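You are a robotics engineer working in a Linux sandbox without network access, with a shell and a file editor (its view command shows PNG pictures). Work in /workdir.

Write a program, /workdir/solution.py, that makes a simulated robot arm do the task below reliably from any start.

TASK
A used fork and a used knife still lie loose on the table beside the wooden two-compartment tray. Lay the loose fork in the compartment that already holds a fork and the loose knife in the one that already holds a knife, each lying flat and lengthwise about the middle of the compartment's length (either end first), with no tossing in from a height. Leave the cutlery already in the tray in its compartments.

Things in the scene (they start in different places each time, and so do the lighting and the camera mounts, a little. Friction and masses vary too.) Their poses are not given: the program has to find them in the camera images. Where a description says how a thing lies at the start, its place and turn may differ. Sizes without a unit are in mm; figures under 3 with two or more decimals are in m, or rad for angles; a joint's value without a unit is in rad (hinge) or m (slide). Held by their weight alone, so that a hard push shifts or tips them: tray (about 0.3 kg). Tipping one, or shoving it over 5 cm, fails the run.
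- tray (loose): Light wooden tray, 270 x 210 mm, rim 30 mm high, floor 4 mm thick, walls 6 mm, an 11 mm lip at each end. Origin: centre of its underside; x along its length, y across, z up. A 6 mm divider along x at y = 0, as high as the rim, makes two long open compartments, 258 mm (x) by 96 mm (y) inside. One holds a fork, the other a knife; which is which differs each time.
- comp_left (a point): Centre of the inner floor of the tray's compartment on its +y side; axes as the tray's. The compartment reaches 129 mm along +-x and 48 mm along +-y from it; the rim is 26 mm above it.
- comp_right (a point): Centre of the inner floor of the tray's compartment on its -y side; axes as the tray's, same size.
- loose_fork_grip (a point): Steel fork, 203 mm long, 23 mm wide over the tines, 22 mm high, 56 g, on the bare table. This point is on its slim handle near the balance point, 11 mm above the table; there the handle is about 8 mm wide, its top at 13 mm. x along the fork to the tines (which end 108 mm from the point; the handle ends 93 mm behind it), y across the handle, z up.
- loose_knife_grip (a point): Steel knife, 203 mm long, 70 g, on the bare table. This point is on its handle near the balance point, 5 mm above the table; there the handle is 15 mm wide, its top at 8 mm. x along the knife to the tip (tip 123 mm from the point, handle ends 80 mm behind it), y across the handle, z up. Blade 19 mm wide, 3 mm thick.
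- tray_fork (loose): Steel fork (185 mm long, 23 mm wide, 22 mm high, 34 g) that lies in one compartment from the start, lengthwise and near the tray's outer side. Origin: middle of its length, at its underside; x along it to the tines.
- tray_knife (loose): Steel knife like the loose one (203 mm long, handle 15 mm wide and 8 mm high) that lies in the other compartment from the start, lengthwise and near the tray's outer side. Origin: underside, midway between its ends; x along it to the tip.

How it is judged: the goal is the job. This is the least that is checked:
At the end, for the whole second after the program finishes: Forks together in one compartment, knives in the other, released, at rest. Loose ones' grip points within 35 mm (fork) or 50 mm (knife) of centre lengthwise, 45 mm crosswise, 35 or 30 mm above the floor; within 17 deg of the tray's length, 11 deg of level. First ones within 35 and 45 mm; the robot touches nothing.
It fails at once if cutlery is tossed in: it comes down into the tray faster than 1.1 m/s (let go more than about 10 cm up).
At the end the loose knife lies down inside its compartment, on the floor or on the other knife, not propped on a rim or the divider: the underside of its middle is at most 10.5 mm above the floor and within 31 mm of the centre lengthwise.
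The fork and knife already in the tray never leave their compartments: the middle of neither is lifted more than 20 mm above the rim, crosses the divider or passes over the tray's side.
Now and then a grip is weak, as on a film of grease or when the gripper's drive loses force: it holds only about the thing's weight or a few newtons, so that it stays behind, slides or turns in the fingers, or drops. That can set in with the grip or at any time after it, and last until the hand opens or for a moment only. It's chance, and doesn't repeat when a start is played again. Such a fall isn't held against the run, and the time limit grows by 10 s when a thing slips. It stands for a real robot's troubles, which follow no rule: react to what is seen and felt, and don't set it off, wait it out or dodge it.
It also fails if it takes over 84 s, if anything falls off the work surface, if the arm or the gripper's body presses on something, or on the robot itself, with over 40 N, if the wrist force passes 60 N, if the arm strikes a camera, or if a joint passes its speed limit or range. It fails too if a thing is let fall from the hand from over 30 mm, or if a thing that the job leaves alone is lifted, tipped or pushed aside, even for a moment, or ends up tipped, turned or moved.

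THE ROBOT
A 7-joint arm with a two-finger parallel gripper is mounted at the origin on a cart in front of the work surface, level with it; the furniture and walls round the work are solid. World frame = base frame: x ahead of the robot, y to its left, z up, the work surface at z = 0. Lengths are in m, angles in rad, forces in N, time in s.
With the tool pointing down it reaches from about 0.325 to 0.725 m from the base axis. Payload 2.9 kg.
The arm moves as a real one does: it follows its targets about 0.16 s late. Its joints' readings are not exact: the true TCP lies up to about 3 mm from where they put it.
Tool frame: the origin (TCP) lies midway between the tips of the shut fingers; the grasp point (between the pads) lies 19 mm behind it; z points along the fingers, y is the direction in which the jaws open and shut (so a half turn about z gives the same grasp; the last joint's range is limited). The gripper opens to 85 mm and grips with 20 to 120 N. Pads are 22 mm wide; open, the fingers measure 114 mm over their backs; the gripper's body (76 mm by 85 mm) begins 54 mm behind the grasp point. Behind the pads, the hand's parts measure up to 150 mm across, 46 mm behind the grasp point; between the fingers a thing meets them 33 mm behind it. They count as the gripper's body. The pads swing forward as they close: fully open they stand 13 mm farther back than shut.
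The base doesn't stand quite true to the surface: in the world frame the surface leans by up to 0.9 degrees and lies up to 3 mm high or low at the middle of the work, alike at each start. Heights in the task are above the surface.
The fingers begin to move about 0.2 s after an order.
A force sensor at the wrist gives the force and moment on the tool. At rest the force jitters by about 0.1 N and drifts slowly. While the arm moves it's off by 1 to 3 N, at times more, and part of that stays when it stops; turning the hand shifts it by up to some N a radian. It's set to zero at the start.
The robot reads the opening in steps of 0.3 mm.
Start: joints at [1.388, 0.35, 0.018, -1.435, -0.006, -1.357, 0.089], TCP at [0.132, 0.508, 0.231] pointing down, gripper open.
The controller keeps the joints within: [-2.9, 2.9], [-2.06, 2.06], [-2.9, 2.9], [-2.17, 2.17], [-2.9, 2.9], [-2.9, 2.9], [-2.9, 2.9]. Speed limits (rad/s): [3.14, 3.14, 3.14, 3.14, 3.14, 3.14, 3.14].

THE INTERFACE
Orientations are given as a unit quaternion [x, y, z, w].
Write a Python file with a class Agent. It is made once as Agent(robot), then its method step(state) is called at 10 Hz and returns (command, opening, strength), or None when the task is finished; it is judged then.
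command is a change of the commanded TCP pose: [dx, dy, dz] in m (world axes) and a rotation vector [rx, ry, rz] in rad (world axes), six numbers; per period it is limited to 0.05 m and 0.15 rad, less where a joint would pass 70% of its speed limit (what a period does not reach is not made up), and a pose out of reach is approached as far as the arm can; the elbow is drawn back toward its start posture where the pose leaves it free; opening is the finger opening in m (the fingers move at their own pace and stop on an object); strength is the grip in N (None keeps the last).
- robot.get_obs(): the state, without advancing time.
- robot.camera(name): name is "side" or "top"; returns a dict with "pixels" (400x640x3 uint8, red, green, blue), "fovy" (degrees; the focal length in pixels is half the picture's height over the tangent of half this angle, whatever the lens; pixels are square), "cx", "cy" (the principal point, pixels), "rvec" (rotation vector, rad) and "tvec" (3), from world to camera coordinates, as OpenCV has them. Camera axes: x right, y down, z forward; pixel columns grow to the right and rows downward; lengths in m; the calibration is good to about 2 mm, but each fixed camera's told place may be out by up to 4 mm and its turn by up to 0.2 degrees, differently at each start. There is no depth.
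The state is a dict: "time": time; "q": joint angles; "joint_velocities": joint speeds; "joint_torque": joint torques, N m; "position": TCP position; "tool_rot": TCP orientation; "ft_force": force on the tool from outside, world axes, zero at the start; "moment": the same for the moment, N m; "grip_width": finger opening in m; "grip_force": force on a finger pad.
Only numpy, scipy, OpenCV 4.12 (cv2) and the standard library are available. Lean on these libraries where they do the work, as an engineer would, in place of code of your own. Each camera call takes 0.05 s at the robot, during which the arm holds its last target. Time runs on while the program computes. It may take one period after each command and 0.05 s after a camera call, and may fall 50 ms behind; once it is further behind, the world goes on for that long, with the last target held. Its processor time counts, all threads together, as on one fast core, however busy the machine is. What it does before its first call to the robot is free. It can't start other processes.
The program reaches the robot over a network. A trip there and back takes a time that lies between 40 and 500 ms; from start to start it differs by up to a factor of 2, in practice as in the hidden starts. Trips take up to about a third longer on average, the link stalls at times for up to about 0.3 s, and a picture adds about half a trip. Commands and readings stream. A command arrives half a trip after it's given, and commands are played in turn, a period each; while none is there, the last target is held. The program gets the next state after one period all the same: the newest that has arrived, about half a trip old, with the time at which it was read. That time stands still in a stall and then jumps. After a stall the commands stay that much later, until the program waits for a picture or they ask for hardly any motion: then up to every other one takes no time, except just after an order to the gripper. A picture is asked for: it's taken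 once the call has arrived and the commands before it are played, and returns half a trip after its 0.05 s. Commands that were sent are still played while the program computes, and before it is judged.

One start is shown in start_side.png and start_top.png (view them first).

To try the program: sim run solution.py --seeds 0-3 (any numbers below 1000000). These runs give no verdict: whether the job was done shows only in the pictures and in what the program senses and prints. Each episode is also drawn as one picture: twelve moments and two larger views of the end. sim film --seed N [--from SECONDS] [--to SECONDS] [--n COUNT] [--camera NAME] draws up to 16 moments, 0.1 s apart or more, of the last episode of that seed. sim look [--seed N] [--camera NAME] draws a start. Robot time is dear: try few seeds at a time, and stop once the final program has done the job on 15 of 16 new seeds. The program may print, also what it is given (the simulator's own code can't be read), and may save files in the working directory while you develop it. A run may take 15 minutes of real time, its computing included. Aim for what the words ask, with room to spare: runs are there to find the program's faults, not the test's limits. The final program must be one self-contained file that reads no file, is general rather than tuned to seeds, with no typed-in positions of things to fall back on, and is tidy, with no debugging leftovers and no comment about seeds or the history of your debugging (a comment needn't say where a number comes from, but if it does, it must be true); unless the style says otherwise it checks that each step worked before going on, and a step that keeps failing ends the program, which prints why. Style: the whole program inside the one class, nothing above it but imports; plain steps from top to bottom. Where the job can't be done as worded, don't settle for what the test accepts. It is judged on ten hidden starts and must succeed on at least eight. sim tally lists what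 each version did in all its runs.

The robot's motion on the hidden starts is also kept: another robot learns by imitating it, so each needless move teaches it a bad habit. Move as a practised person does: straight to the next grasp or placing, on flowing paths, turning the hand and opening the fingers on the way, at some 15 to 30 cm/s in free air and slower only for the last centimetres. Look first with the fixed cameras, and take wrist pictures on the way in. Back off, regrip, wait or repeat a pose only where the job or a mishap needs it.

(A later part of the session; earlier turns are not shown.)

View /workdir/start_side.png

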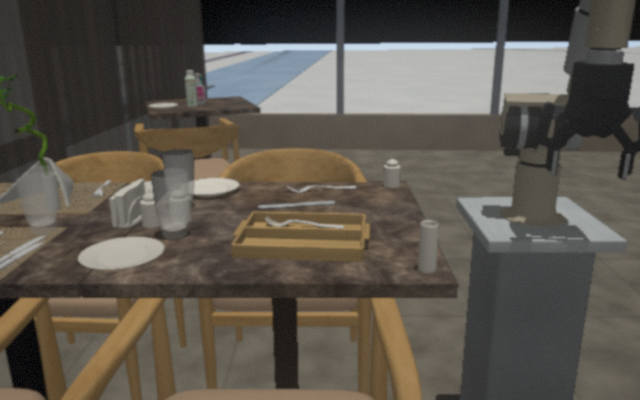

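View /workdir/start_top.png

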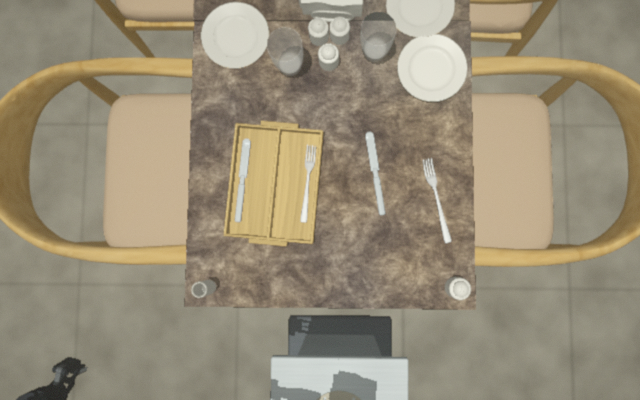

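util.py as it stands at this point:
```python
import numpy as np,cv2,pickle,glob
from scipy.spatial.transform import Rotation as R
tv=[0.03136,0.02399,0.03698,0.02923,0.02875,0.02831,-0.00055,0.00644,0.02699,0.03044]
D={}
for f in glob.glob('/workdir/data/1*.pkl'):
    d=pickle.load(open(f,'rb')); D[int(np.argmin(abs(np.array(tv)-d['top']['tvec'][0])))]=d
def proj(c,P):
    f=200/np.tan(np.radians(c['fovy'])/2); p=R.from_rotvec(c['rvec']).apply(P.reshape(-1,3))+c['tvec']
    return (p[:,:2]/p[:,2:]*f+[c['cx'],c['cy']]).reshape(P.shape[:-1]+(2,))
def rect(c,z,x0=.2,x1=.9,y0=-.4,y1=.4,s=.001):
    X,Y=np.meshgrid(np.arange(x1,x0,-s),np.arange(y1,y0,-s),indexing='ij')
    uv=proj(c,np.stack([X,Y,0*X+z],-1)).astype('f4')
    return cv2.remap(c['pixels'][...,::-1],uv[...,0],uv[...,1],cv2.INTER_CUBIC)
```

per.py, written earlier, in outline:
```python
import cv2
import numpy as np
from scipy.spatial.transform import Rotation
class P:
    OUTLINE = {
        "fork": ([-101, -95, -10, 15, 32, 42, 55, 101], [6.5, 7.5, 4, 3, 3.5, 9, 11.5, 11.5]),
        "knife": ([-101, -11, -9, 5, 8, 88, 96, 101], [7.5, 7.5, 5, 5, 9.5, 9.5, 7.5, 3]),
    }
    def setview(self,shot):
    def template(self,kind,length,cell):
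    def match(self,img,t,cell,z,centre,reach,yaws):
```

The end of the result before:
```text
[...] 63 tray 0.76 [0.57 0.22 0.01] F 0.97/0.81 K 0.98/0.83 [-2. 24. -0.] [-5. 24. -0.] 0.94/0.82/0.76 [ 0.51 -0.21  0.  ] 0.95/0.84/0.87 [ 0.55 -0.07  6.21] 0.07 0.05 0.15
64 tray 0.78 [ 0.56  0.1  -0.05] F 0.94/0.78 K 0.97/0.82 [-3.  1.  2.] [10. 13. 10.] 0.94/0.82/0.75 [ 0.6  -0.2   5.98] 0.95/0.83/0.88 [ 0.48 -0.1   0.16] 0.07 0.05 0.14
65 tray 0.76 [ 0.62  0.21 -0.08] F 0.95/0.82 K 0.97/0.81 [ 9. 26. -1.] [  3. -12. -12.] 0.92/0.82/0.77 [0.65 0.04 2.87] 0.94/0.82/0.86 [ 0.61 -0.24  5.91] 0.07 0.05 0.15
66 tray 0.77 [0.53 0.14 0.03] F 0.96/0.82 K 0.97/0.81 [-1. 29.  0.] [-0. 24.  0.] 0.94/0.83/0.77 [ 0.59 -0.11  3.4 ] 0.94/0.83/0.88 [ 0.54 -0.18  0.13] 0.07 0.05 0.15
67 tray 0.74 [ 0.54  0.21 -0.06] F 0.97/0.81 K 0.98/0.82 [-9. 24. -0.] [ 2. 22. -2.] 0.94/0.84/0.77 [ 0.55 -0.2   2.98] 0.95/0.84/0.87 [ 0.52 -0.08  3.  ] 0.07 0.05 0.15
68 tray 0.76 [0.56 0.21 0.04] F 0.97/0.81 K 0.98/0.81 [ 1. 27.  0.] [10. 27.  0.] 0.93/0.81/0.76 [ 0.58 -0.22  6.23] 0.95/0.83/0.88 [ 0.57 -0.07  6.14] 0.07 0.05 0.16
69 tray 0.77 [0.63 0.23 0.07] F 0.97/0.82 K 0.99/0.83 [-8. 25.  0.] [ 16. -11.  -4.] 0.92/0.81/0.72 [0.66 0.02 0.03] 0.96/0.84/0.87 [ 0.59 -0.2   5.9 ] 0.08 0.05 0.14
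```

```bash
cd /workdir; cat > exp.py <<'E'
import numpy as np, pickle
from scipy.spatial.transform import Rotation as R
class Agent:
    def __init__(s, robot): s.r=robot; s.g=s.run(); s.log=[]; s.pics=[]; s.o=.085
    def step(s, st):
        s.st=st
        c=next(s.g,None)
        s.log.append((st,s.p.copy(),s.o))
        if c is None: pickle.dump((s.log,s.pics),open('/workdir/data/exp.pk','wb'))
        return c
    def to(s,p):
        d=p-s.p; s.p=p.copy(); return (np.r_[d[:3],0,0,d[3]],s.o,40)
    def go(s,p,T):
        a=s.p.copy(); p=np.array(p)
        for u in np.linspace(0,1,int(T*10)+1)[1:]: yield s.to(a+(p-a)*(3*u*u-2*u**3))
    def pic(s): s.pics.append((s.r.camera('top'),s.r.camera('side'),s.r.get_obs()))
    def run(s):
        r=R.from_quat(s.st['tool_rot']); x=r.as_matrix()[:,0]; yaw=np.arctan2(x[1],x[0])
        s.p=np.r_[s.st['position'],yaw]
        yield (np.r_[0,0,0,(R.from_euler('xz',[np.pi,yaw])*r.inv()).as_rotvec()],s.o,40)
        yield from s.go([.53,.2,.18,0],2.2)
        yield from s.go([.53,.2,.08,0],.8); s.pic(); s.o=.035
        yield from s.go([.45,-.1,.08,1.57],1.8); s.pic()
        yield from s.go([.45,-.1,.012,1.57],.8)
        for i in range(4): yield s.to(s.p)
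        f0=s.st['ft_force'][2]
        while s.st['ft_force'][2]-f0<4 and s.p[2]>-.015: yield s.to(s.p-[0,0,.001,0])
        for i in range(5): yield s.to(s.p)
        for i in range(6): yield s.to(s.p+[0,0,.001,0])
        s.o=0.
        for i in range(8): yield s.to(s.p)
        s.pic()
        yield from s.go([.45,-.1,.1,1.57],.8)
E
sim run exp.py --seeds 0; python3 -c "
from util import *
np.set_printoptions(suppress=True,linewidth=200,precision=2)
log,pics=pickle.load(open('data/exp.pk','rb'))
for st,p,o in log: print('%.2f'%st['time'],p[:3]*1000,(st['position']-p[:3])*1000,st['ft_force'],'%.1f %.1f %.1f'%(o*1000,st['grip_width']*1000,st['grip_force']),st['q'][[0,6]])
cv2.imwrite('m.png',cv2.resize(np.vstack([np.hstack([a['pixels'],b['pixels']]) for a,b,_ in pics])[...,::-1],None,fx=1.5,fy=1.5))
a=pics[2][1]; u,v=proj(a,pics[2][2]['position']).round().astype(int); print(u,v,pics[2][2]['position'])
cv2.imwrite('m2.png',cv2.resize(np.hstack([b['pixels'][v-110:v+20,u-45:u+45,::-1] for _,b,_ in pics[1:]]),None,fx=7,fy=7,interpolation=cv2.INTER_CUBIC))
"
```

View /workdir/m.png

View /workdir/m2.png

```text
seed 0: ran (12.78 s)
  peaks (forces smoothed over 0.04 s; joint_speed as a share of its limit): {'wrist_N': 23.98, 'joint_speed': 0.54}
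seed 0 drawn, picture: /workdir/pics/film_11_0.png
1 run
0.00 [126.08 509.4  228.21] [0. 0. 0.] [0. 0. 0.] 85.0 85.5 0.0 [1.39 0.09]
0.06 [128.5  507.54 227.92] [-2.29  1.86  0.29] [ 0.42 -0.07  0.06] 85.0 85.5 0.0 [1.39 0.09]
0.16 [135.48 502.19 227.09] [-9.31  7.22  1.15] [-0.18 -0.15 -0.02] 85.0 85.5 0.0 [1.39 0.09]
0.27 [146.56 493.71 225.77] [-17.89  16.63   3.55] [ 0.   -0.09 -0.33] 85.0 84.9 0.0 [1.39 0.09]
0.37 [161.28 482.43 224.01] [-29.39  26.27   6.17] [-0.75  0.7   0.27] 85.0 84.9 0.0 [1.39 0.1 ]
0.46 [179.18 468.72 221.87] [-42.32  35.93   8.18] [-0.43  0.16  0.06] 85.0 84.9 0.0 [1.39 0.1 ]
0.57 [199.82 452.91 219.41] [-52.79  44.31  10.01] [-0.38  0.99 -1.05] 85.0 84.9 0.0 [1.38 0.11]
0.67 [222.73 435.36 216.68] [-62.29  52.02  11.52] [-0.39  0.63  0.34] 85.0 84.9 0.0 [1.36 0.11]
0.77 [247.47 416.42 213.72] [-71.13  58.74  12.63] [-1.54  0.03  1.09] 85.0 84.9 0.0 [1.34 0.12]
0.87 [273.56 396.43 210.61] [-78.25  64.29  13.49] [-0.41 -0.29 -0.52] 85.0 84.9 0.0 [1.31 0.14]
0.97 [300.57 375.74 207.39] [-83.77  68.7   14.15] [-0.97 -0.38 -0.81] 85.0 84.9 0.0 [1.28 0.15]
1.07 [328.04 354.7  204.11] [-87.66  71.87  14.69] [-0.19  1.26 -0.01] 85.0 84.9 0.0 [1.25 0.16]
1.17 [355.5  333.66 200.83] [-90.07  73.75  15.19] [ 0.47  0.03 -0.99] 85.0 84.9 0.0 [1.2  0.17]
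1.27 [382.51 312.97 197.6 ] [-90.78  74.41  17.62] [-0.3   0.18  0.22] 85.0 84.9 0.0 [1.16 0.18]
1.36 [408.61 292.98 194.49] [-92.55  74.87  18.15] [ 0.29  1.8  -0.64] 85.0 84.9 0.0 [1.11 0.19]
1.47 [433.34 274.04 191.54] [-89.97  68.82  15.45] [ 0.29 -0.43 -0.87] 85.0 84.9 0.0 [1.05 0.2 ]
1.57 [456.26 256.49 188.8 ] [-86.14  65.72  14.97] [-0.27 -0.05 -0.06] 85.0 84.9 0.0 [1.   0.21]
1.66 [476.89 240.68 186.34] [-82.78  63.01  14.58] [ 0.74 -0.2   0.41] 85.0 84.9 0.0 [0.94 0.22]
1.77 [494.8  226.96 184.2 ] [-72.95  55.99  13.53] [ 0.19  1.01 -0.81] 85.0 84.9 0.0 [0.88 0.24]
1.87 [509.52 215.69 182.45] [-63.23  49.36  12.56] [ 1.06 -0.32 -0.1 ] 85.0 84.9 0.0 [0.82 0.25]
1.97 [520.59 207.21 181.12] [-52.28  40.13  11.29] [ 1.35 -0.89 -0.34] 85.0 84.9 0.0 [0.77 0.27]
2.06 [527.57 201.86 180.29] [-40.63  29.72  10.05] [ 0.75 -0.23 -0.1 ] 85.0 84.9 0.0 [0.72 0.29]
2.17 [530. 200. 180.] [-24.22  14.39   8.48] [ 0.33 -0.46 -0.51] 85.0 84.9 0.0 [0.67 0.31]
2.27 [530.  200.  175.7] [-11.03   3.04  11.44] [ 0.6  -0.55  0.34] 85.0 84.9 0.0 [0.64 0.32]
2.37 [530.   200.   164.38] [-1.97 -3.   21.5 ] [ 0.55 -1.02 -0.54] 85.0 84.9 0.0 [0.61 0.34]
2.47 [530.   200.   148.36] [ 2.63 -3.18 35.81] [ 0.89 -0.33  0.16] 85.0 84.9 0.0 [0.6  0.35]
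2.57 [530. 200. 130.] [ 3.82 -2.11 50.89] [-0.09 -0.8  -0.02] 85.0 84.9 0.0 [0.59 0.35]
2.67 [530.   200.   111.64] [ 7.87 -0.02 63.2 ] [ 0.83 -0.13  0.74] 85.0 84.9 0.0 [0.59 0.35]
2.77 [530.   200.    95.62] [ 7.43  0.24 65.26] [ 1.    0.53 -0.53] 85.0 84.9 0.0 [0.58 0.36]
2.87 [530.  200.   84.3] [ 7.31  0.39 60.22] [ 0.46 -0.83  0.27] 85.0 84.9 0.0 [0.58 0.36]
2.97 [530. 200.  80.] [ 7.25  0.47 47.02] [ 0.75 -0.04  0.3 ] 85.0 84.9 0.0 [0.57 0.36]
3.07 [529.29 197.33  80.  ] [ 7.83  3.1  30.5 ] [ 0.64 -0.01 -0.3 ] 35.0 84.9 0.0 [0.57 0.36]
3.52 [527.26 189.71  80.  ] [8.84 9.34 3.83] [ 0.19 -0.18 -0.11] 35.0 84.9 0.0 [0.55 0.36]
3.62 [524.07 177.78  80.  ] [11.58 20.87  2.92] [ 0.26 -0.37 -0.29] 35.0 84.9 0.0 [0.55 0.36]
3.72 [519.9  162.14  80.  ] [13.54 35.09 -0.09] [ 0.56 -0.27 -0.85] 35.0 82.6 0.0 [0.55 0.34]
3.82 [514.91 143.42  80.  ] [15.37 50.34 -1.23] [ 1.04  1.   -0.15] 35.0 69.2 0.0 [0.53 0.3 ]
3.92 [509.26 122.22  80.  ] [18.9  59.55 -1.11] [ 0.82  0.09 -0.75] 35.0 54.9 0.0 [0.51 0.24]
4.02 [503.11  99.18  80.  ] [21.49 68.17 -0.97] [0.21 0.98 0.31] 35.0 39.5 0.0 [0.48 0.15]
4.12 [496.64  74.9   80.  ] [23.6  74.68 -0.82] [ 1.03 -0.72  0.05] 35.0 35.0 0.0 [0.44 0.04]
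4.22 [490.  50.  80.] [25.17 79.24 -0.63] [ 0.82 -0.8   0.57] 35.0 35.0 0.0 [ 0.4 -0.1]
4.31 [483.36  25.1   80.  ] [26.73 83.65 -0.42] [ 0.52  0.18 -0.47] 35.0 35.0 0.0 [ 0.35 -0.23]
4.42 [476.89   0.82  80.  ] [26.67 82.25 -0.26] [-0.53  0.46  0.06] 35.0 35.0 0.0 [ 0.3 -0.4]
4.52 [470.74 -22.22  80.  ] [26.6  80.76 -0.07] [ 0.55  0.15 -0.63] 35.0 35.0 0.0 [ 0.24 -0.57]
4.62 [465.09 -43.42  80.  ] [25.88 77.25  0.06] [ 0.33 -0.32 -0.11] 35.0 35.0 0.0 [ 0.18 -0.74]
4.72 [460.1  -62.14  80.  ] [24.58 71.55  0.12] [-0.08 -0.51  0.04] 35.0 35.0 0.0 [ 0.12 -0.91]
4.82 [455.93 -77.78  80.  ] [22.66 62.93  0.22] [ 0.37 -0.2  -0.51] 35.0 35.0 0.0 [ 0.06 -1.07]
4.92 [452.74 -89.71  80.  ] [19.92 50.77  0.27] [ 0.7  -0.43  0.17] 35.0 35.0 0.0 [ 0.   -1.23]
5.02 [450.71 -97.33  80.  ] [16.01 39.24  0.32] [ 0.42 -0.64 -0.22] 35.0 35.0 0.0 [-0.05 -1.36]
5.12 [ 450. -100.   80.] [12.25 26.03  0.33] [-0.78 -0.34 -0.44] 35.0 35.0 0.0 [-0.09 -1.48]
5.22 [ 450.   -100.     77.08] [ 8.67 13.4   3.23] [ 0.6  -0.84  0.13] 35.0 35.0 0.0 [-0.12 -1.58]
5.65 [ 450.   -100.     69.38] [ 5.35 -1.28 12.73] [-0.23  0.15  0.03] 35.0 35.0 0.0 [-0.15 -1.69]
5.74 [ 450.   -100.     58.48] [ 5.69 -1.31 23.61] [ 0.24 -0.02  0.01] 35.0 35.0 0.0 [-0.15 -1.69]
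5.84 [ 450. -100.   46.] [ 6.56 -1.38 35.32] [ 0.14 -0.16  0.  ] 35.0 35.0 0.0 [-0.15 -1.69]
5.95 [ 450.   -100.     33.52] [ 7.11 -1.48 42.  ] [0.64 0.08 0.59] 35.0 35.0 0.0 [-0.15 -1.69]
6.05 [ 450.   -100.     22.62] [ 6.71 -1.9  42.6 ] [-0.02  0.21  0.32] 35.0 35.0 0.0 [-0.15 -1.69]
6.15 [ 450.   -100.     14.92] [ 6.3  -1.79 38.04] [-0.14  0.28  0.42] 35.0 35.0 0.0 [-0.14 -1.69]
6.25 [ 450. -100.   12.] [ 6.03 -1.56 28.59] [-0.52 -0.1   0.  ] 35.0 35.0 0.0 [-0.14 -1.69]
6.35 [ 450. -100.   12.] [ 5.83 -1.36 17.69] [-0.15  0.01  0.19] 35.0 35.0 0.0 [-0.14 -1.69]
6.45 [ 450. -100.   12.] [ 5.65 -1.25  9.74] [-0.11  0.29 -0.38] 35.0 35.0 0.0 [-0.14 -1.69]
6.55 [ 450. -100.   12.] [ 5.67 -1.2   5.52] [-0.41 -0.2  -0.32] 35.0 35.0 0.0 [-0.14 -1.7 ]
6.65 [ 450. -100.   12.] [ 5.8  -1.24  3.98] [ 0.02  0.11 -0.14] 35.0 35.0 0.0 [-0.13 -1.7 ]
6.75 [ 450. -100.   11.] [ 5.78 -1.21  4.43] [0.02 0.3  0.1 ] 35.0 35.0 0.0 [-0.13 -1.7 ]
6.85 [ 450. -100.   10.] [ 5.54 -1.19  5.13] [0.04 0.24 0.06] 35.0 35.0 0.0 [-0.13 -1.7 ]
6.95 [ 450. -100.    9.] [ 5.37 -1.14  5.74] [-0.25  0.33  0.19] 35.0 35.0 0.0 [-0.13 -1.7 ]
7.05 [ 450. -100.    8.] [ 5.32 -1.15  5.99] [-0.15  0.04  0.07] 35.0 35.0 0.0 [-0.13 -1.7 ]
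7.14 [ 450. -100.    7.] [ 5.34 -1.15  6.17] [-0.19  0.37  0.3 ] 35.0 35.0 0.0 [-0.12 -1.7 ]
7.24 [ 450. -100.    6.] [ 5.37 -1.18  6.21] [ 0.1   0.42 -0.2 ] 35.0 35.0 0.0 [-0.12 -1.7 ]
7.35 [ 450. -100.    5.] [ 5.49 -1.2   6.21] [0.18 0.17 0.11] 35.0 35.0 0.0 [-0.12 -1.71]
7.45 [ 450. -100.    4.] [ 5.59 -1.19  6.25] [ 0.07  0.1  -0.09] 35.0 35.0 0.0 [-0.12 -1.71]
7.55 [ 450. -100.    3.] [ 5.7  -1.21  6.31] [ 0.28  0.2  -0.02] 35.0 35.0 0.0 [-0.12 -1.71]
7.64 [ 450. -100.    2.] [ 5.81 -1.21  6.46] [ 0.22  0.2  -0.1 ] 35.0 35.0 0.0 [-0.12 -1.71]
7.75 [ 450. -100.    1.] [ 5.92 -1.25  6.48] [ 0.07  0.3  -0.12] 35.0 35.0 0.0 [-0.12 -1.71]
7.85 [ 450. -100.   -0.] [ 6.04 -1.28  6.53] [ 0.29  0.22 -0.  ] 35.0 35.0 0.0 [-0.12 -1.71]
7.95 [ 450. -100.   -1.] [ 6.19 -1.27  6.61] [0.16 0.25 0.01] 35.0 35.0 0.0 [-0.11 -1.71]
8.05 [ 450. -100.   -2.] [ 6.32 -1.31  6.67] [ 0.18  0.37 -0.13] 35.0 35.0 0.0 [-0.11 -1.71]
8.15 [ 450. -100.   -3.] [ 6.45 -1.3   6.72] [-0.01  0.18  0.07] 35.0 35.0 0.0 [-0.11 -1.71]
8.25 [ 450. -100.   -4.] [ 6.   -1.25  6.53] [-0.07 -0.12  0.14] 35.0 35.0 0.0 [-0.11 -1.71]
8.35 [ 450. -100.   -4.] [ 5.83 -1.26  5.49] [-0.    0.09  4.21] 35.0 35.0 2.3 [-0.11 -1.72]
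8.44 [ 450. -100.   -4.] [ 5.84 -1.39  5.39] [-1.05  0.73 11.42] 35.0 35.0 5.4 [-0.11 -1.71]
8.54 [ 450. -100.   -4.] [ 5.86 -1.39  5.33] [-1.71  0.83 18.23] 35.0 35.0 9.0 [-0.11 -1.71]
8.65 [ 450. -100.   -4.] [ 5.86 -1.35  5.31] [-1.96  0.94 20.81] 35.0 35.0 10.4 [-0.11 -1.71]
8.75 [ 450. -100.   -4.] [ 5.84 -1.36  5.3 ] [-1.9   1.06 21.66] 35.0 35.0 10.8 [-0.11 -1.71]
8.85 [ 450. -100.   -3.] [ 5.82 -1.37  4.29] [-1.72  1.13 21.88] 35.0 35.0 10.9 [-0.1  -1.71]
8.95 [ 450. -100.   -2.] [ 5.84 -1.37  3.3 ] [-1.87  1.   21.63] 35.0 35.0 10.7 [-0.1  -1.71]
9.05 [ 450. -100.   -1.] [ 5.8  -1.32  2.29] [-1.53  0.42 19.22] 35.0 35.0 9.6 [-0.1  -1.71]
9.14 [ 450. -100.   -0.] [ 5.8  -1.27  1.31] [-0.69  0.46 17.72] 35.0 35.0 8.7 [-0.1  -1.71]
9.25 [ 450. -100.    1.] [ 5.78 -1.28  0.32] [ 0.16  0.09 16.02] 35.0 35.0 7.9 [-0.1  -1.71]
9.35 [ 450. -100.    2.] [ 5.77 -1.28 -0.65] [ 1.11 -0.13 14.47] 35.0 35.0 7.2 [-0.1  -1.71]
9.45 [ 450. -100.    2.] [ 5.77 -1.28 -0.64] [ 1.   -0.08 13.86] 0.0 35.0 6.9 [-0.1  -1.71]
9.55 [ 450. -100.    2.] [ 5.77 -1.21 -0.6 ] [ 1.66 -0.36 10.86] 0.0 35.0 5.4 [-0.1  -1.72]
9.64 [ 450. -100.    2.] [ 5.75 -1.15 -0.59] [ 2.73 -0.95  7.27] 0.0 35.0 3.5 [-0.1  -1.72]
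9.75 [ 450. -100.    2.] [ 5.73 -1.09 -0.56] [ 3.03 -1.27  5.85] 0.0 35.0 2.9 [-0.1  -1.72]
9.85 [ 450. -100.    2.] [ 1.12 -1.42  0.03] [-9.95  2.27 27.85] 0.0 24.4 14.1 [-0.1  -1.71]
9.95 [ 450. -100.    2.] [ 0.84 -2.15  0.41] [-6.36  1.3  19.58] 0.0 9.5 9.6 [-0.1  -1.71]
10.05 [ 450. -100.    2.] [ 1.19 -2.35  0.18] [-1.76 -0.75 10.83] 0.0 0.0 5.5 [-0.1  -1.71]
10.15 [ 450. -100.    2.] [ 1.19 -2.31  0.19] [-1.75 -0.57  9.58] 0.0 0.0 4.7 [-0.1  -1.72]
10.25 [ 450.   -100.      6.21] [ 1.15 -2.31 -4.03] [-1.4  -0.85  8.86] 0.0 0.0 4.2 [-0.1  -1.72]
10.71 [ 450.   -100.     17.31] [  1.14  -2.32 -15.07] [-0.04 -1.24  6.72] 0.0 0.0 3.3 [-0.1  -1.72]
10.81 [ 450.   -100.     33.01] [  1.11  -2.3  -30.78] [-0.57 -1.41  4.17] 0.0 0.0 2.0 [-0.1  -1.72]
10.91 [ 450. -100.   51.] [  0.55  -0.76 -45.42] [-0.48  0.14 -0.59] 0.0 0.0 0.0 [-0.09 -1.72]
11.01 [ 450.   -100.     68.99] [  2.57  -0.44 -52.69] [ 0.08 -0.11 -0.56] 0.0 0.0 0.0 [-0.09 -1.72]
11.11 [ 450.   -100.     84.69] [  3.99  -0.29 -53.64] [ 0.04 -0.66 -0.66] 0.0 0.0 0.0 [-0.09 -1.72]
11.21 [ 450.   -100.     95.79] [  4.41   0.14 -48.27] [-0.4   0.79 -0.67] 0.0 0.0 0.0 [-0.09 -1.72]
11.31 [ 450. -100.  100.] [  4.7    0.65 -35.57] [-0.14 -0.51  0.24] 0.0 0.0 0.0 [-0.09 -1.72]
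11.41 [ 450. -100.  100.] [  4.87   0.55 -20.17] [ 0.34 -0.66 -0.55] 0.0 0.0 0.0 [-0.09 -1.72]
351 201 [ 0.45 -0.1   0.  ]
```

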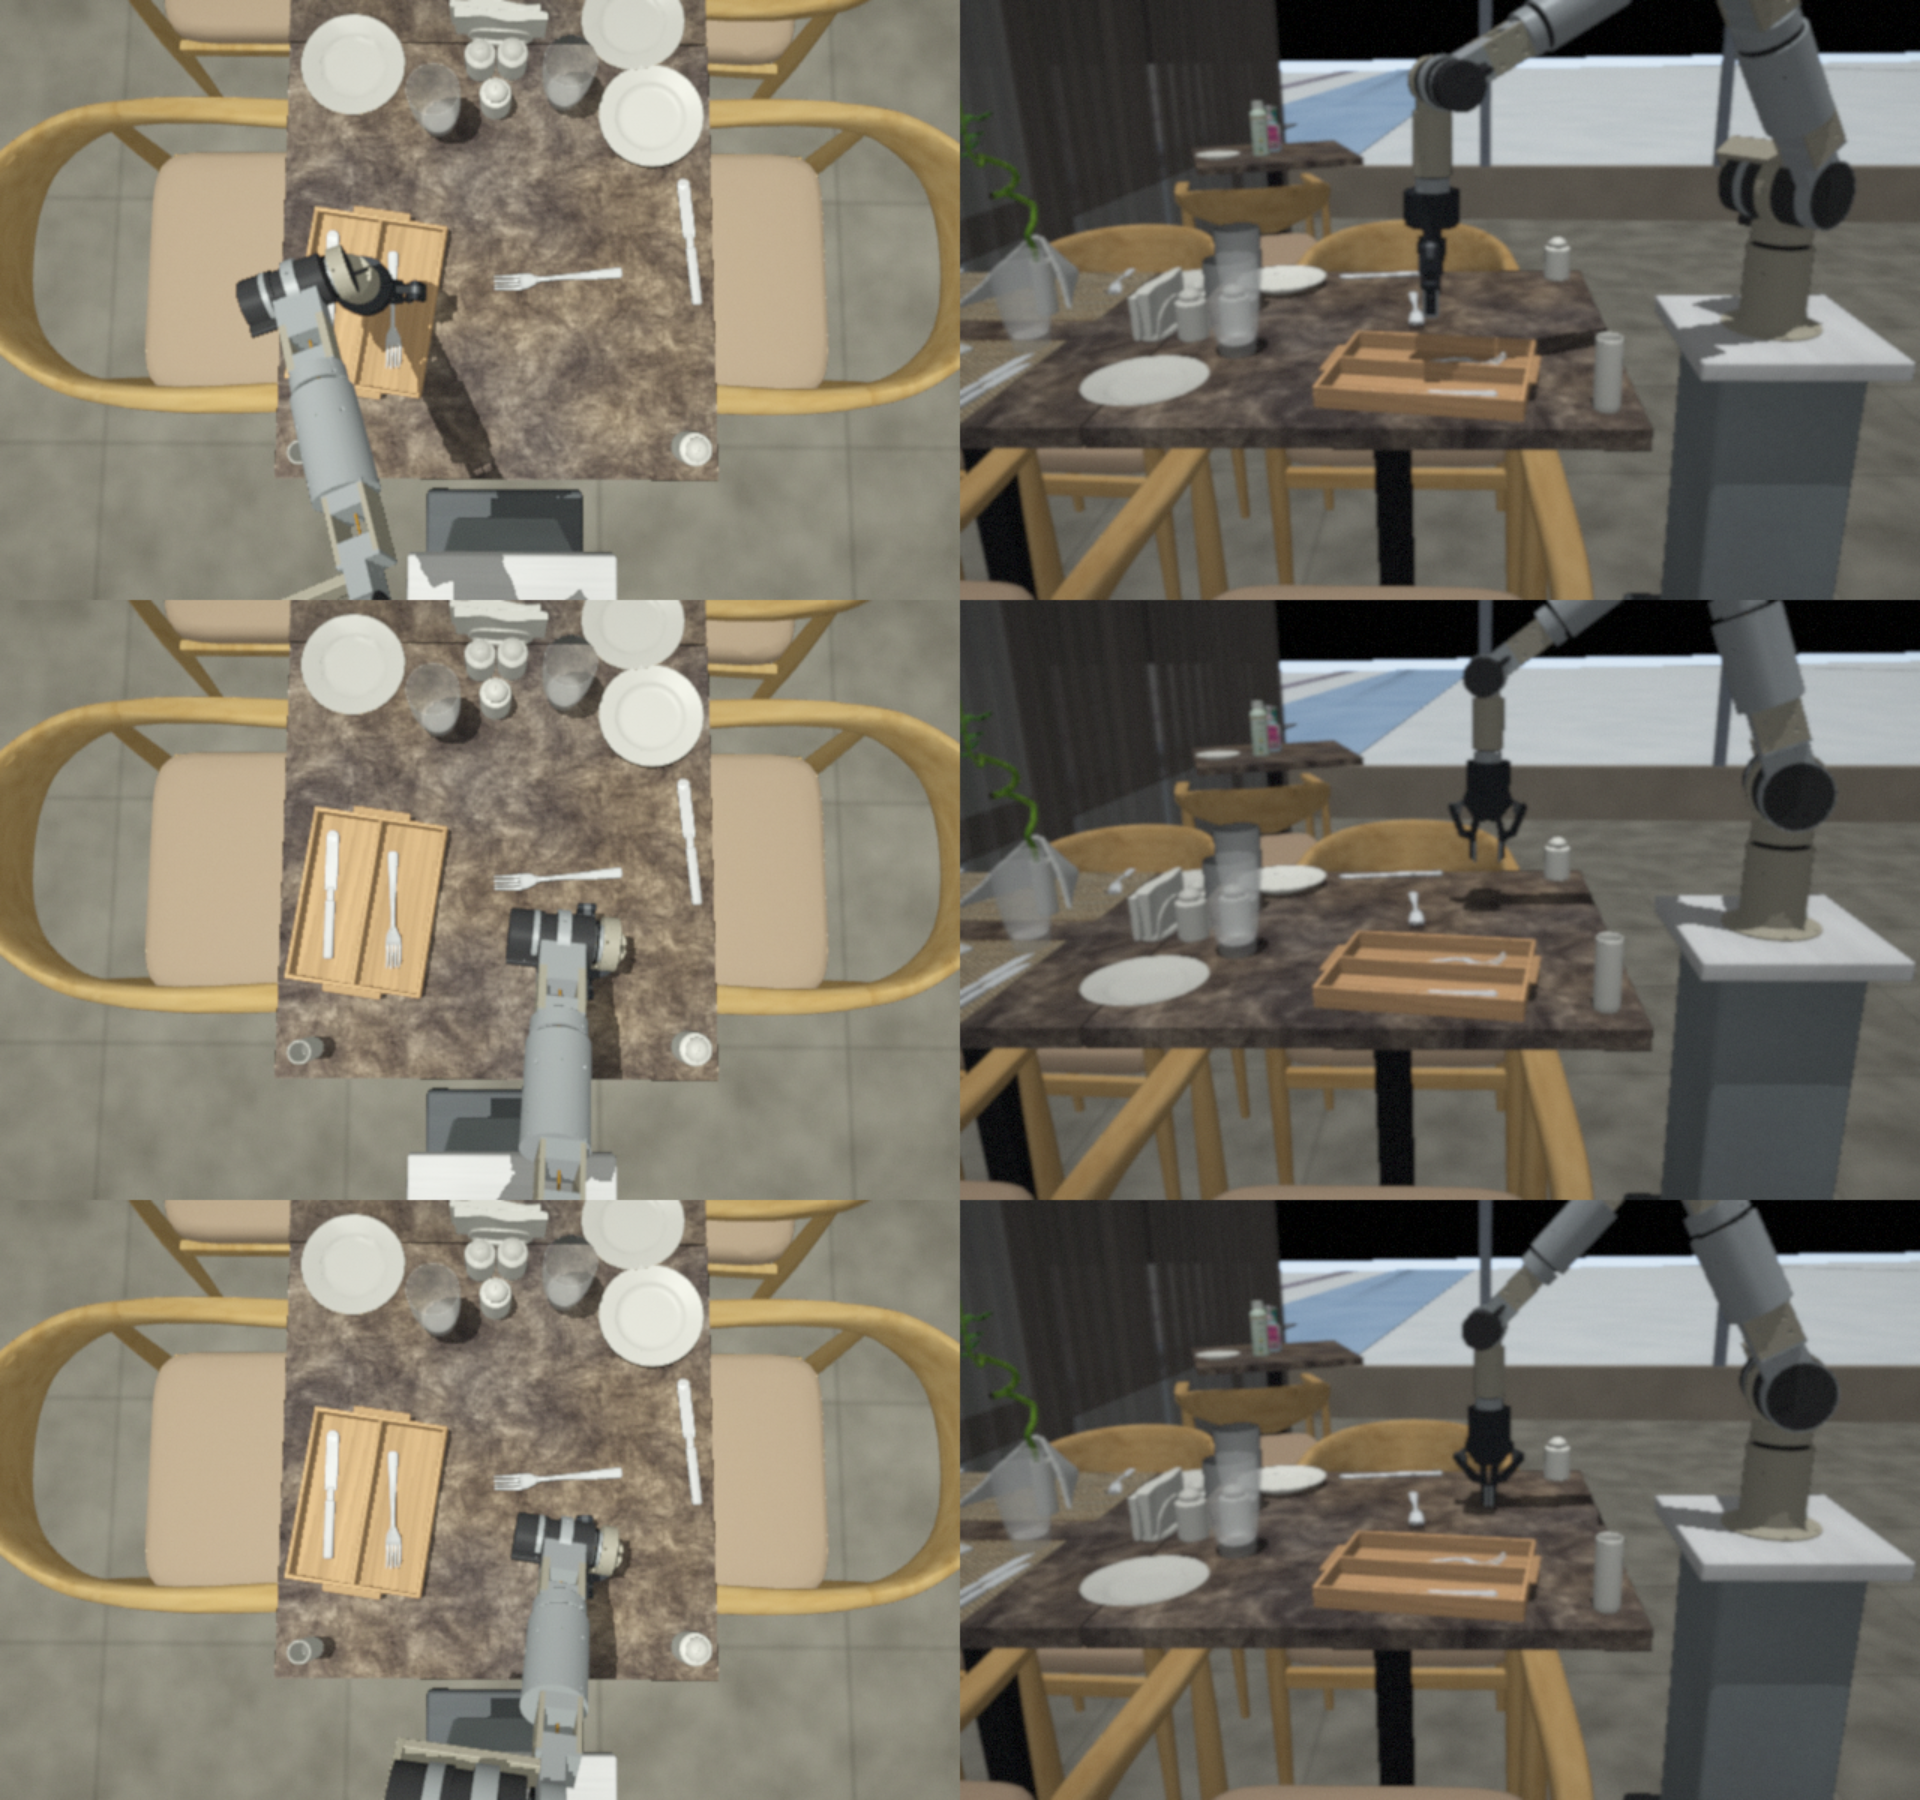

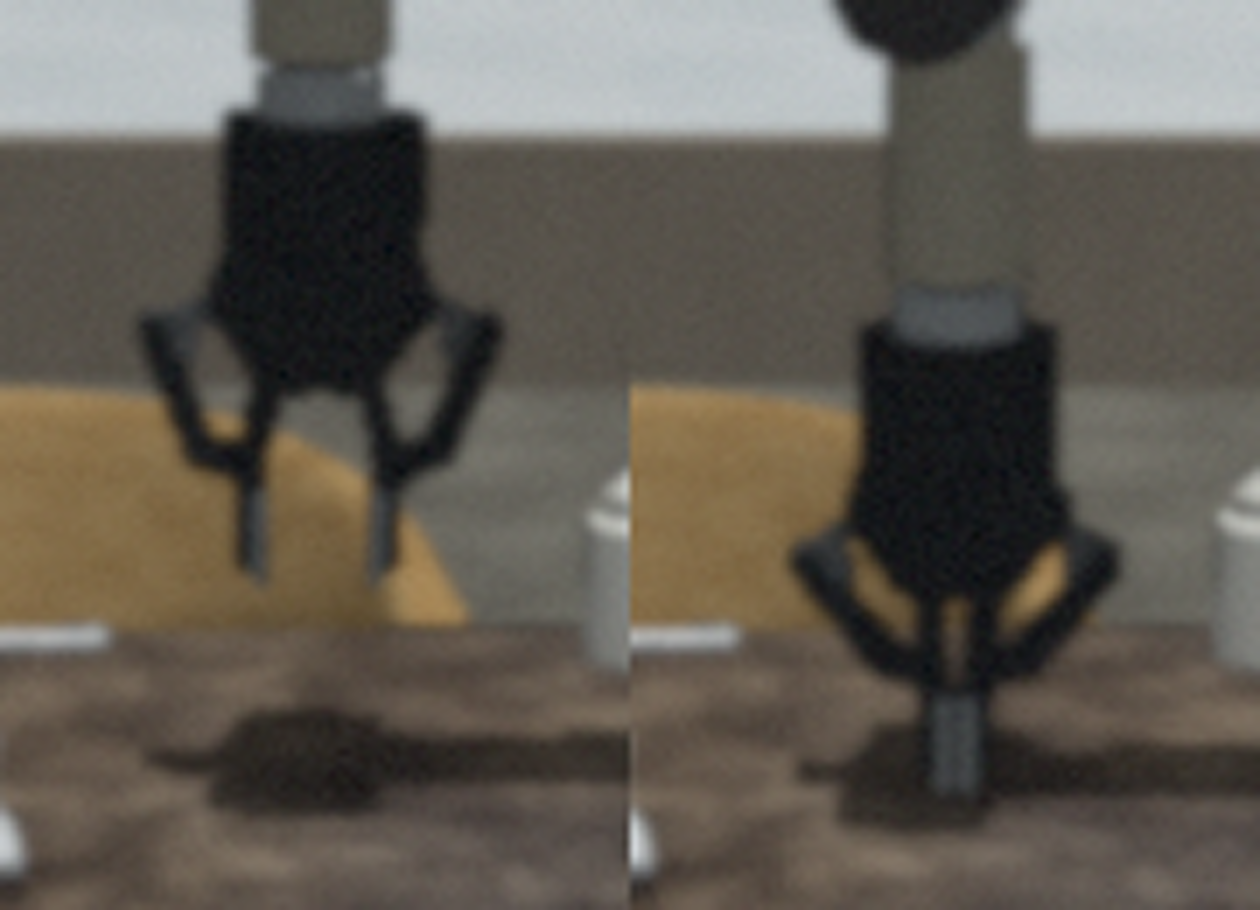

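```bash
cd /workdir; cat > t2.py <<'E'
from util import *
from per import P
res=pickle.load(open('res.pkl','rb'))
log,_=pickle.load(open('data/exp.pk','rb'))
for i in (0,3,30,60,85): print(R.from_quat(log[i][0]['tool_rot']).as_matrix()[:,2].round(4), R.from_quat(log[i][0]['tool_rot']).as_euler('xyz')[2]-log[i][1][3])
X=np.arange(-128,129,4.)
def plan(kind,r,L,sign,A=11,DX=16):
    g={'fork':-7.5,'knife':-21.5}[kind]
    dx,dy,a=[v.ravel()[:,None] for v in np.meshgrid(np.arange(-DX,DX+1,4.),np.arange(-38,38.1,1),np.radians(np.arange(-A,A+1)))]
    hw=lambda s:np.interp(s,*P.OUTLINE[kind],left=np.nan,right=np.nan)
    yr=r[1]+(X-r[0])*np.tan(r[2]); wr=hw((X-r[0])/np.cos(r[2])*203/L)
    s=(X-dx)/np.cos(a)*sign; y=dy+(X-dx)*np.tan(a); w=hw(s)
    wf=np.where(abs(s-g)<13,hw(g)+10,np.nan); w2=np.fmax(w,wf)
    wall=np.nanmin(48-abs(y)-w2,1); side=np.sign(dy-(r[1]+(dx-r[0])*np.tan(r[2])))
    gp=np.nanmin(side*(y-yr)-w-wr,1); gf=np.nanmin(side*(y-yr)-wf-wr,1)
    i=np.argmax(wall+np.minimum(gp,gf)-abs(wall-np.minimum(gp,gf))*1.)
    j=np.argmax(wall+gp-abs(wall-gp)*1.)
    return '%5.1f %5.1f (%3d %3d %3d)'%(min(wall[i],gp[i],gf[i]),min(wall[j],gp[j]),dx[i,0],dy[i,0],np.degrees(a[i,0]))
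for s,d in res.items():
    tr=d['tray'];Rm=np.array([[np.cos(tr[2]),-np.sin(tr[2])],[np.sin(tr[2]),np.cos(tr[2])]])
    for kind,L,k,l,side in(('fork',185,'rf','lf',d['fs']),('knife',203,'rk','lk',-d['fs'])):
        r=np.r_[(Rm.T@(d[k][:2]-tr[:2])-[0,side*.051])*1000,d[k][2]-tr[2]]
        sg=np.sign(np.cos(d[l][2]-tr[2]))
        if abs(r[1])<21 or s<3: print(s,kind,r[:2].round(),round(np.degrees(r[2])),plan(kind,r,L,sg),'| flip',plan(kind,r,L,-sg))
E
python3 t2.py
```

```text
[-0.0075 -0.0048 -1.    ] 0.0
[-1.1e-03  7.0e-04 -1.0e+00] 0.06371273970958291
[ 0.0096 -0.003  -0.9999] -0.005264937221535204
[ 0.0061  0.0063 -1.    ] -0.005137426409371981
[ 0.0056  0.0011 -1.    ] -0.007978464414401198
0 fork [-4. 13.] 190   6.6   6.6 ( 16 -13  10) | flip  11.0  11.0 ( 16 -18   7)
0 knife [ 5. 11.] 8   6.7  10.1 ( 16 -22   3) | flip   8.4  11.0 ( 16 -22   2)
1 fork [-11.   1.] 191   4.7   4.7 ( 16 -21   9) | flip   4.0   4.0 (-16  25   7)
1 knife [-8. -8.] -7   5.9   9.7 ( 12  24  -1) | flip   7.9  10.9 ( 16  23  -2)
2 fork [ -5. -24.] -2  19.0  19.0 ( 16  15   1) | flip  19.0  19.0 (-16  15  -1)
2 knife [ 2. 28.] -1  16.8  20.3 (-16 -14  -2) | flip  15.5  20.3 (-16 -15   0)
5 fork [-20.  -2.] -1   8.0   9.0 (-16  26  -1) | flip   8.0   8.0 (  4  26   1)
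5 knife [17. -6.] -9   3.5   7.0 ( 16  27   0) | flip   5.4   7.4 ( 16  25  -3)
6 fork [-11.   1.] 170   5.3   5.3 (-16 -27  -5) | flip   3.9   3.9 ( 16  25  -7)
8 fork [-2.  5.] 184   9.4   9.4 ( 16 -23   4) | flip   6.5   6.5 ( 16 -23   4)
9 fork [22.  5.] -18   0.1   0.1 (-16 -21  -9) | flip   4.4   4.4 (-16 -21  -9)
9 knife [ 19. -11.] 172   8.3   9.1 (  8  23  -4) | flip   4.8   9.6 ( 16  24  -3)
10 fork [-21.  10.] 8   9.8   9.9 ( 16 -23   2) | flip  13.2  13.7 (  8 -19   5)
16 knife [-3. -6.] 9   3.4   8.3 (-16  23   7) | flip   6.9   7.0 (-16  24   5)
18 knife [16.  4.] -6   5.0   8.1 (-16 -24  -2) | flip   7.1   8.4 (-16 -24  -3)
22 fork [ 19. -12.] 10   7.6   7.6 (-16  10  11) | flip  12.0  12.0 (-16  17   7)
22 knife [8. 3.] 166   4.5   4.8 (-16 -23  -7) | flip   3.4   5.4 (-16 -23  -7)
25 fork [ 22. -10.] 11   5.8   5.8 (-16  12  11) | flip  10.1  10.1 (-16  17   8)
27 fork [ 3. 11.] 2  12.4  12.8 (  0 -21  -1) | flip  12.1  12.1 ( 16 -20   2)
29 fork [-22.  11.] -6  11.3  11.3 (-16 -21  -5) | flip   7.3   7.3 (-16 -24  -3)
29 knife [14.  4.] 173   6.3   8.9 (-16 -25  -4) | flip   4.3   8.1 (-16 -26   0)
35 fork [-23.  -3.] 6   6.4   7.4 (  0 -27   2) | flip   7.3   7.3 (-16  25   5)
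35 knife [3. 4.] 12   2.6   6.0 ( 16 -25   5) | flip   4.9   5.1 ( 16 -26   5)
38 fork [23. -4.] -6   8.1   8.1 ( 16  25  -3) | flip   5.5   5.5 (-16 -25  -6)
42 fork [ 7. 10.] 8  11.3  11.3 ( 12 -21   5) | flip   7.3   7.3 ( 16 -24   3)
45 fork [-1. 10.] 166   8.7   8.7 (-16 -17  -9) | flip   4.3   4.3 (-16 -17  -9)
46 fork [ 20. -12.] 7  13.0  13.0 (-16  19   5) | flip   8.6   8.6 (-16  19   5)
46 knife [  8. -12.] -8   9.1  11.6 ( 16  22  -3) | flip   7.3  10.7 ( 16  21  -4)
53 knife [-13.   5.] -4   5.7   8.3 (-16 -25  -1) | flip   2.9   7.4 (-16 -27  -1)
57 fork [-24.   0.] 4   6.2   7.3 (-16  26   4) | flip   7.8   8.8 (  0 -26   1)
57 knife [20. -2.] -12   2.3   4.2 (-16 -24  -7) | flip   3.3   3.3 (-16 -23  -8)
58 knife [ 1. -7.] 189   7.3   8.6 (-16  24   4) | flip   5.0   8.6 (-16  21   8)
60 fork [-6. -5.] 10   3.7   3.7 ( 16 -28   5) | flip   6.0   6.0 (-16  23   7)
61 fork [28. 19.] 179  17.0  18.0 ( 16 -17  -1) | flip  16.0  16.8 ( -4 -18   1)
64 fork [-3.  1.] 2   7.3   7.3 ( 16 -26  -1) | flip   7.0   7.0 ( -4 -26   2)
64 knife [ 10. -13.] 10  10.9  10.9 (-16  20   5) | flip   8.8  12.2 (-16  18   6)
65 knife [ 3. 12.] -12   8.3   8.3 (-16 -18  -8) | flip   6.1   9.3 (-16 -21  -6)
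69 knife [ 16. -11.] -4   7.1  10.6 ( 16  21  -4) | flip   7.7  12.3 (-12  23  -1)
```

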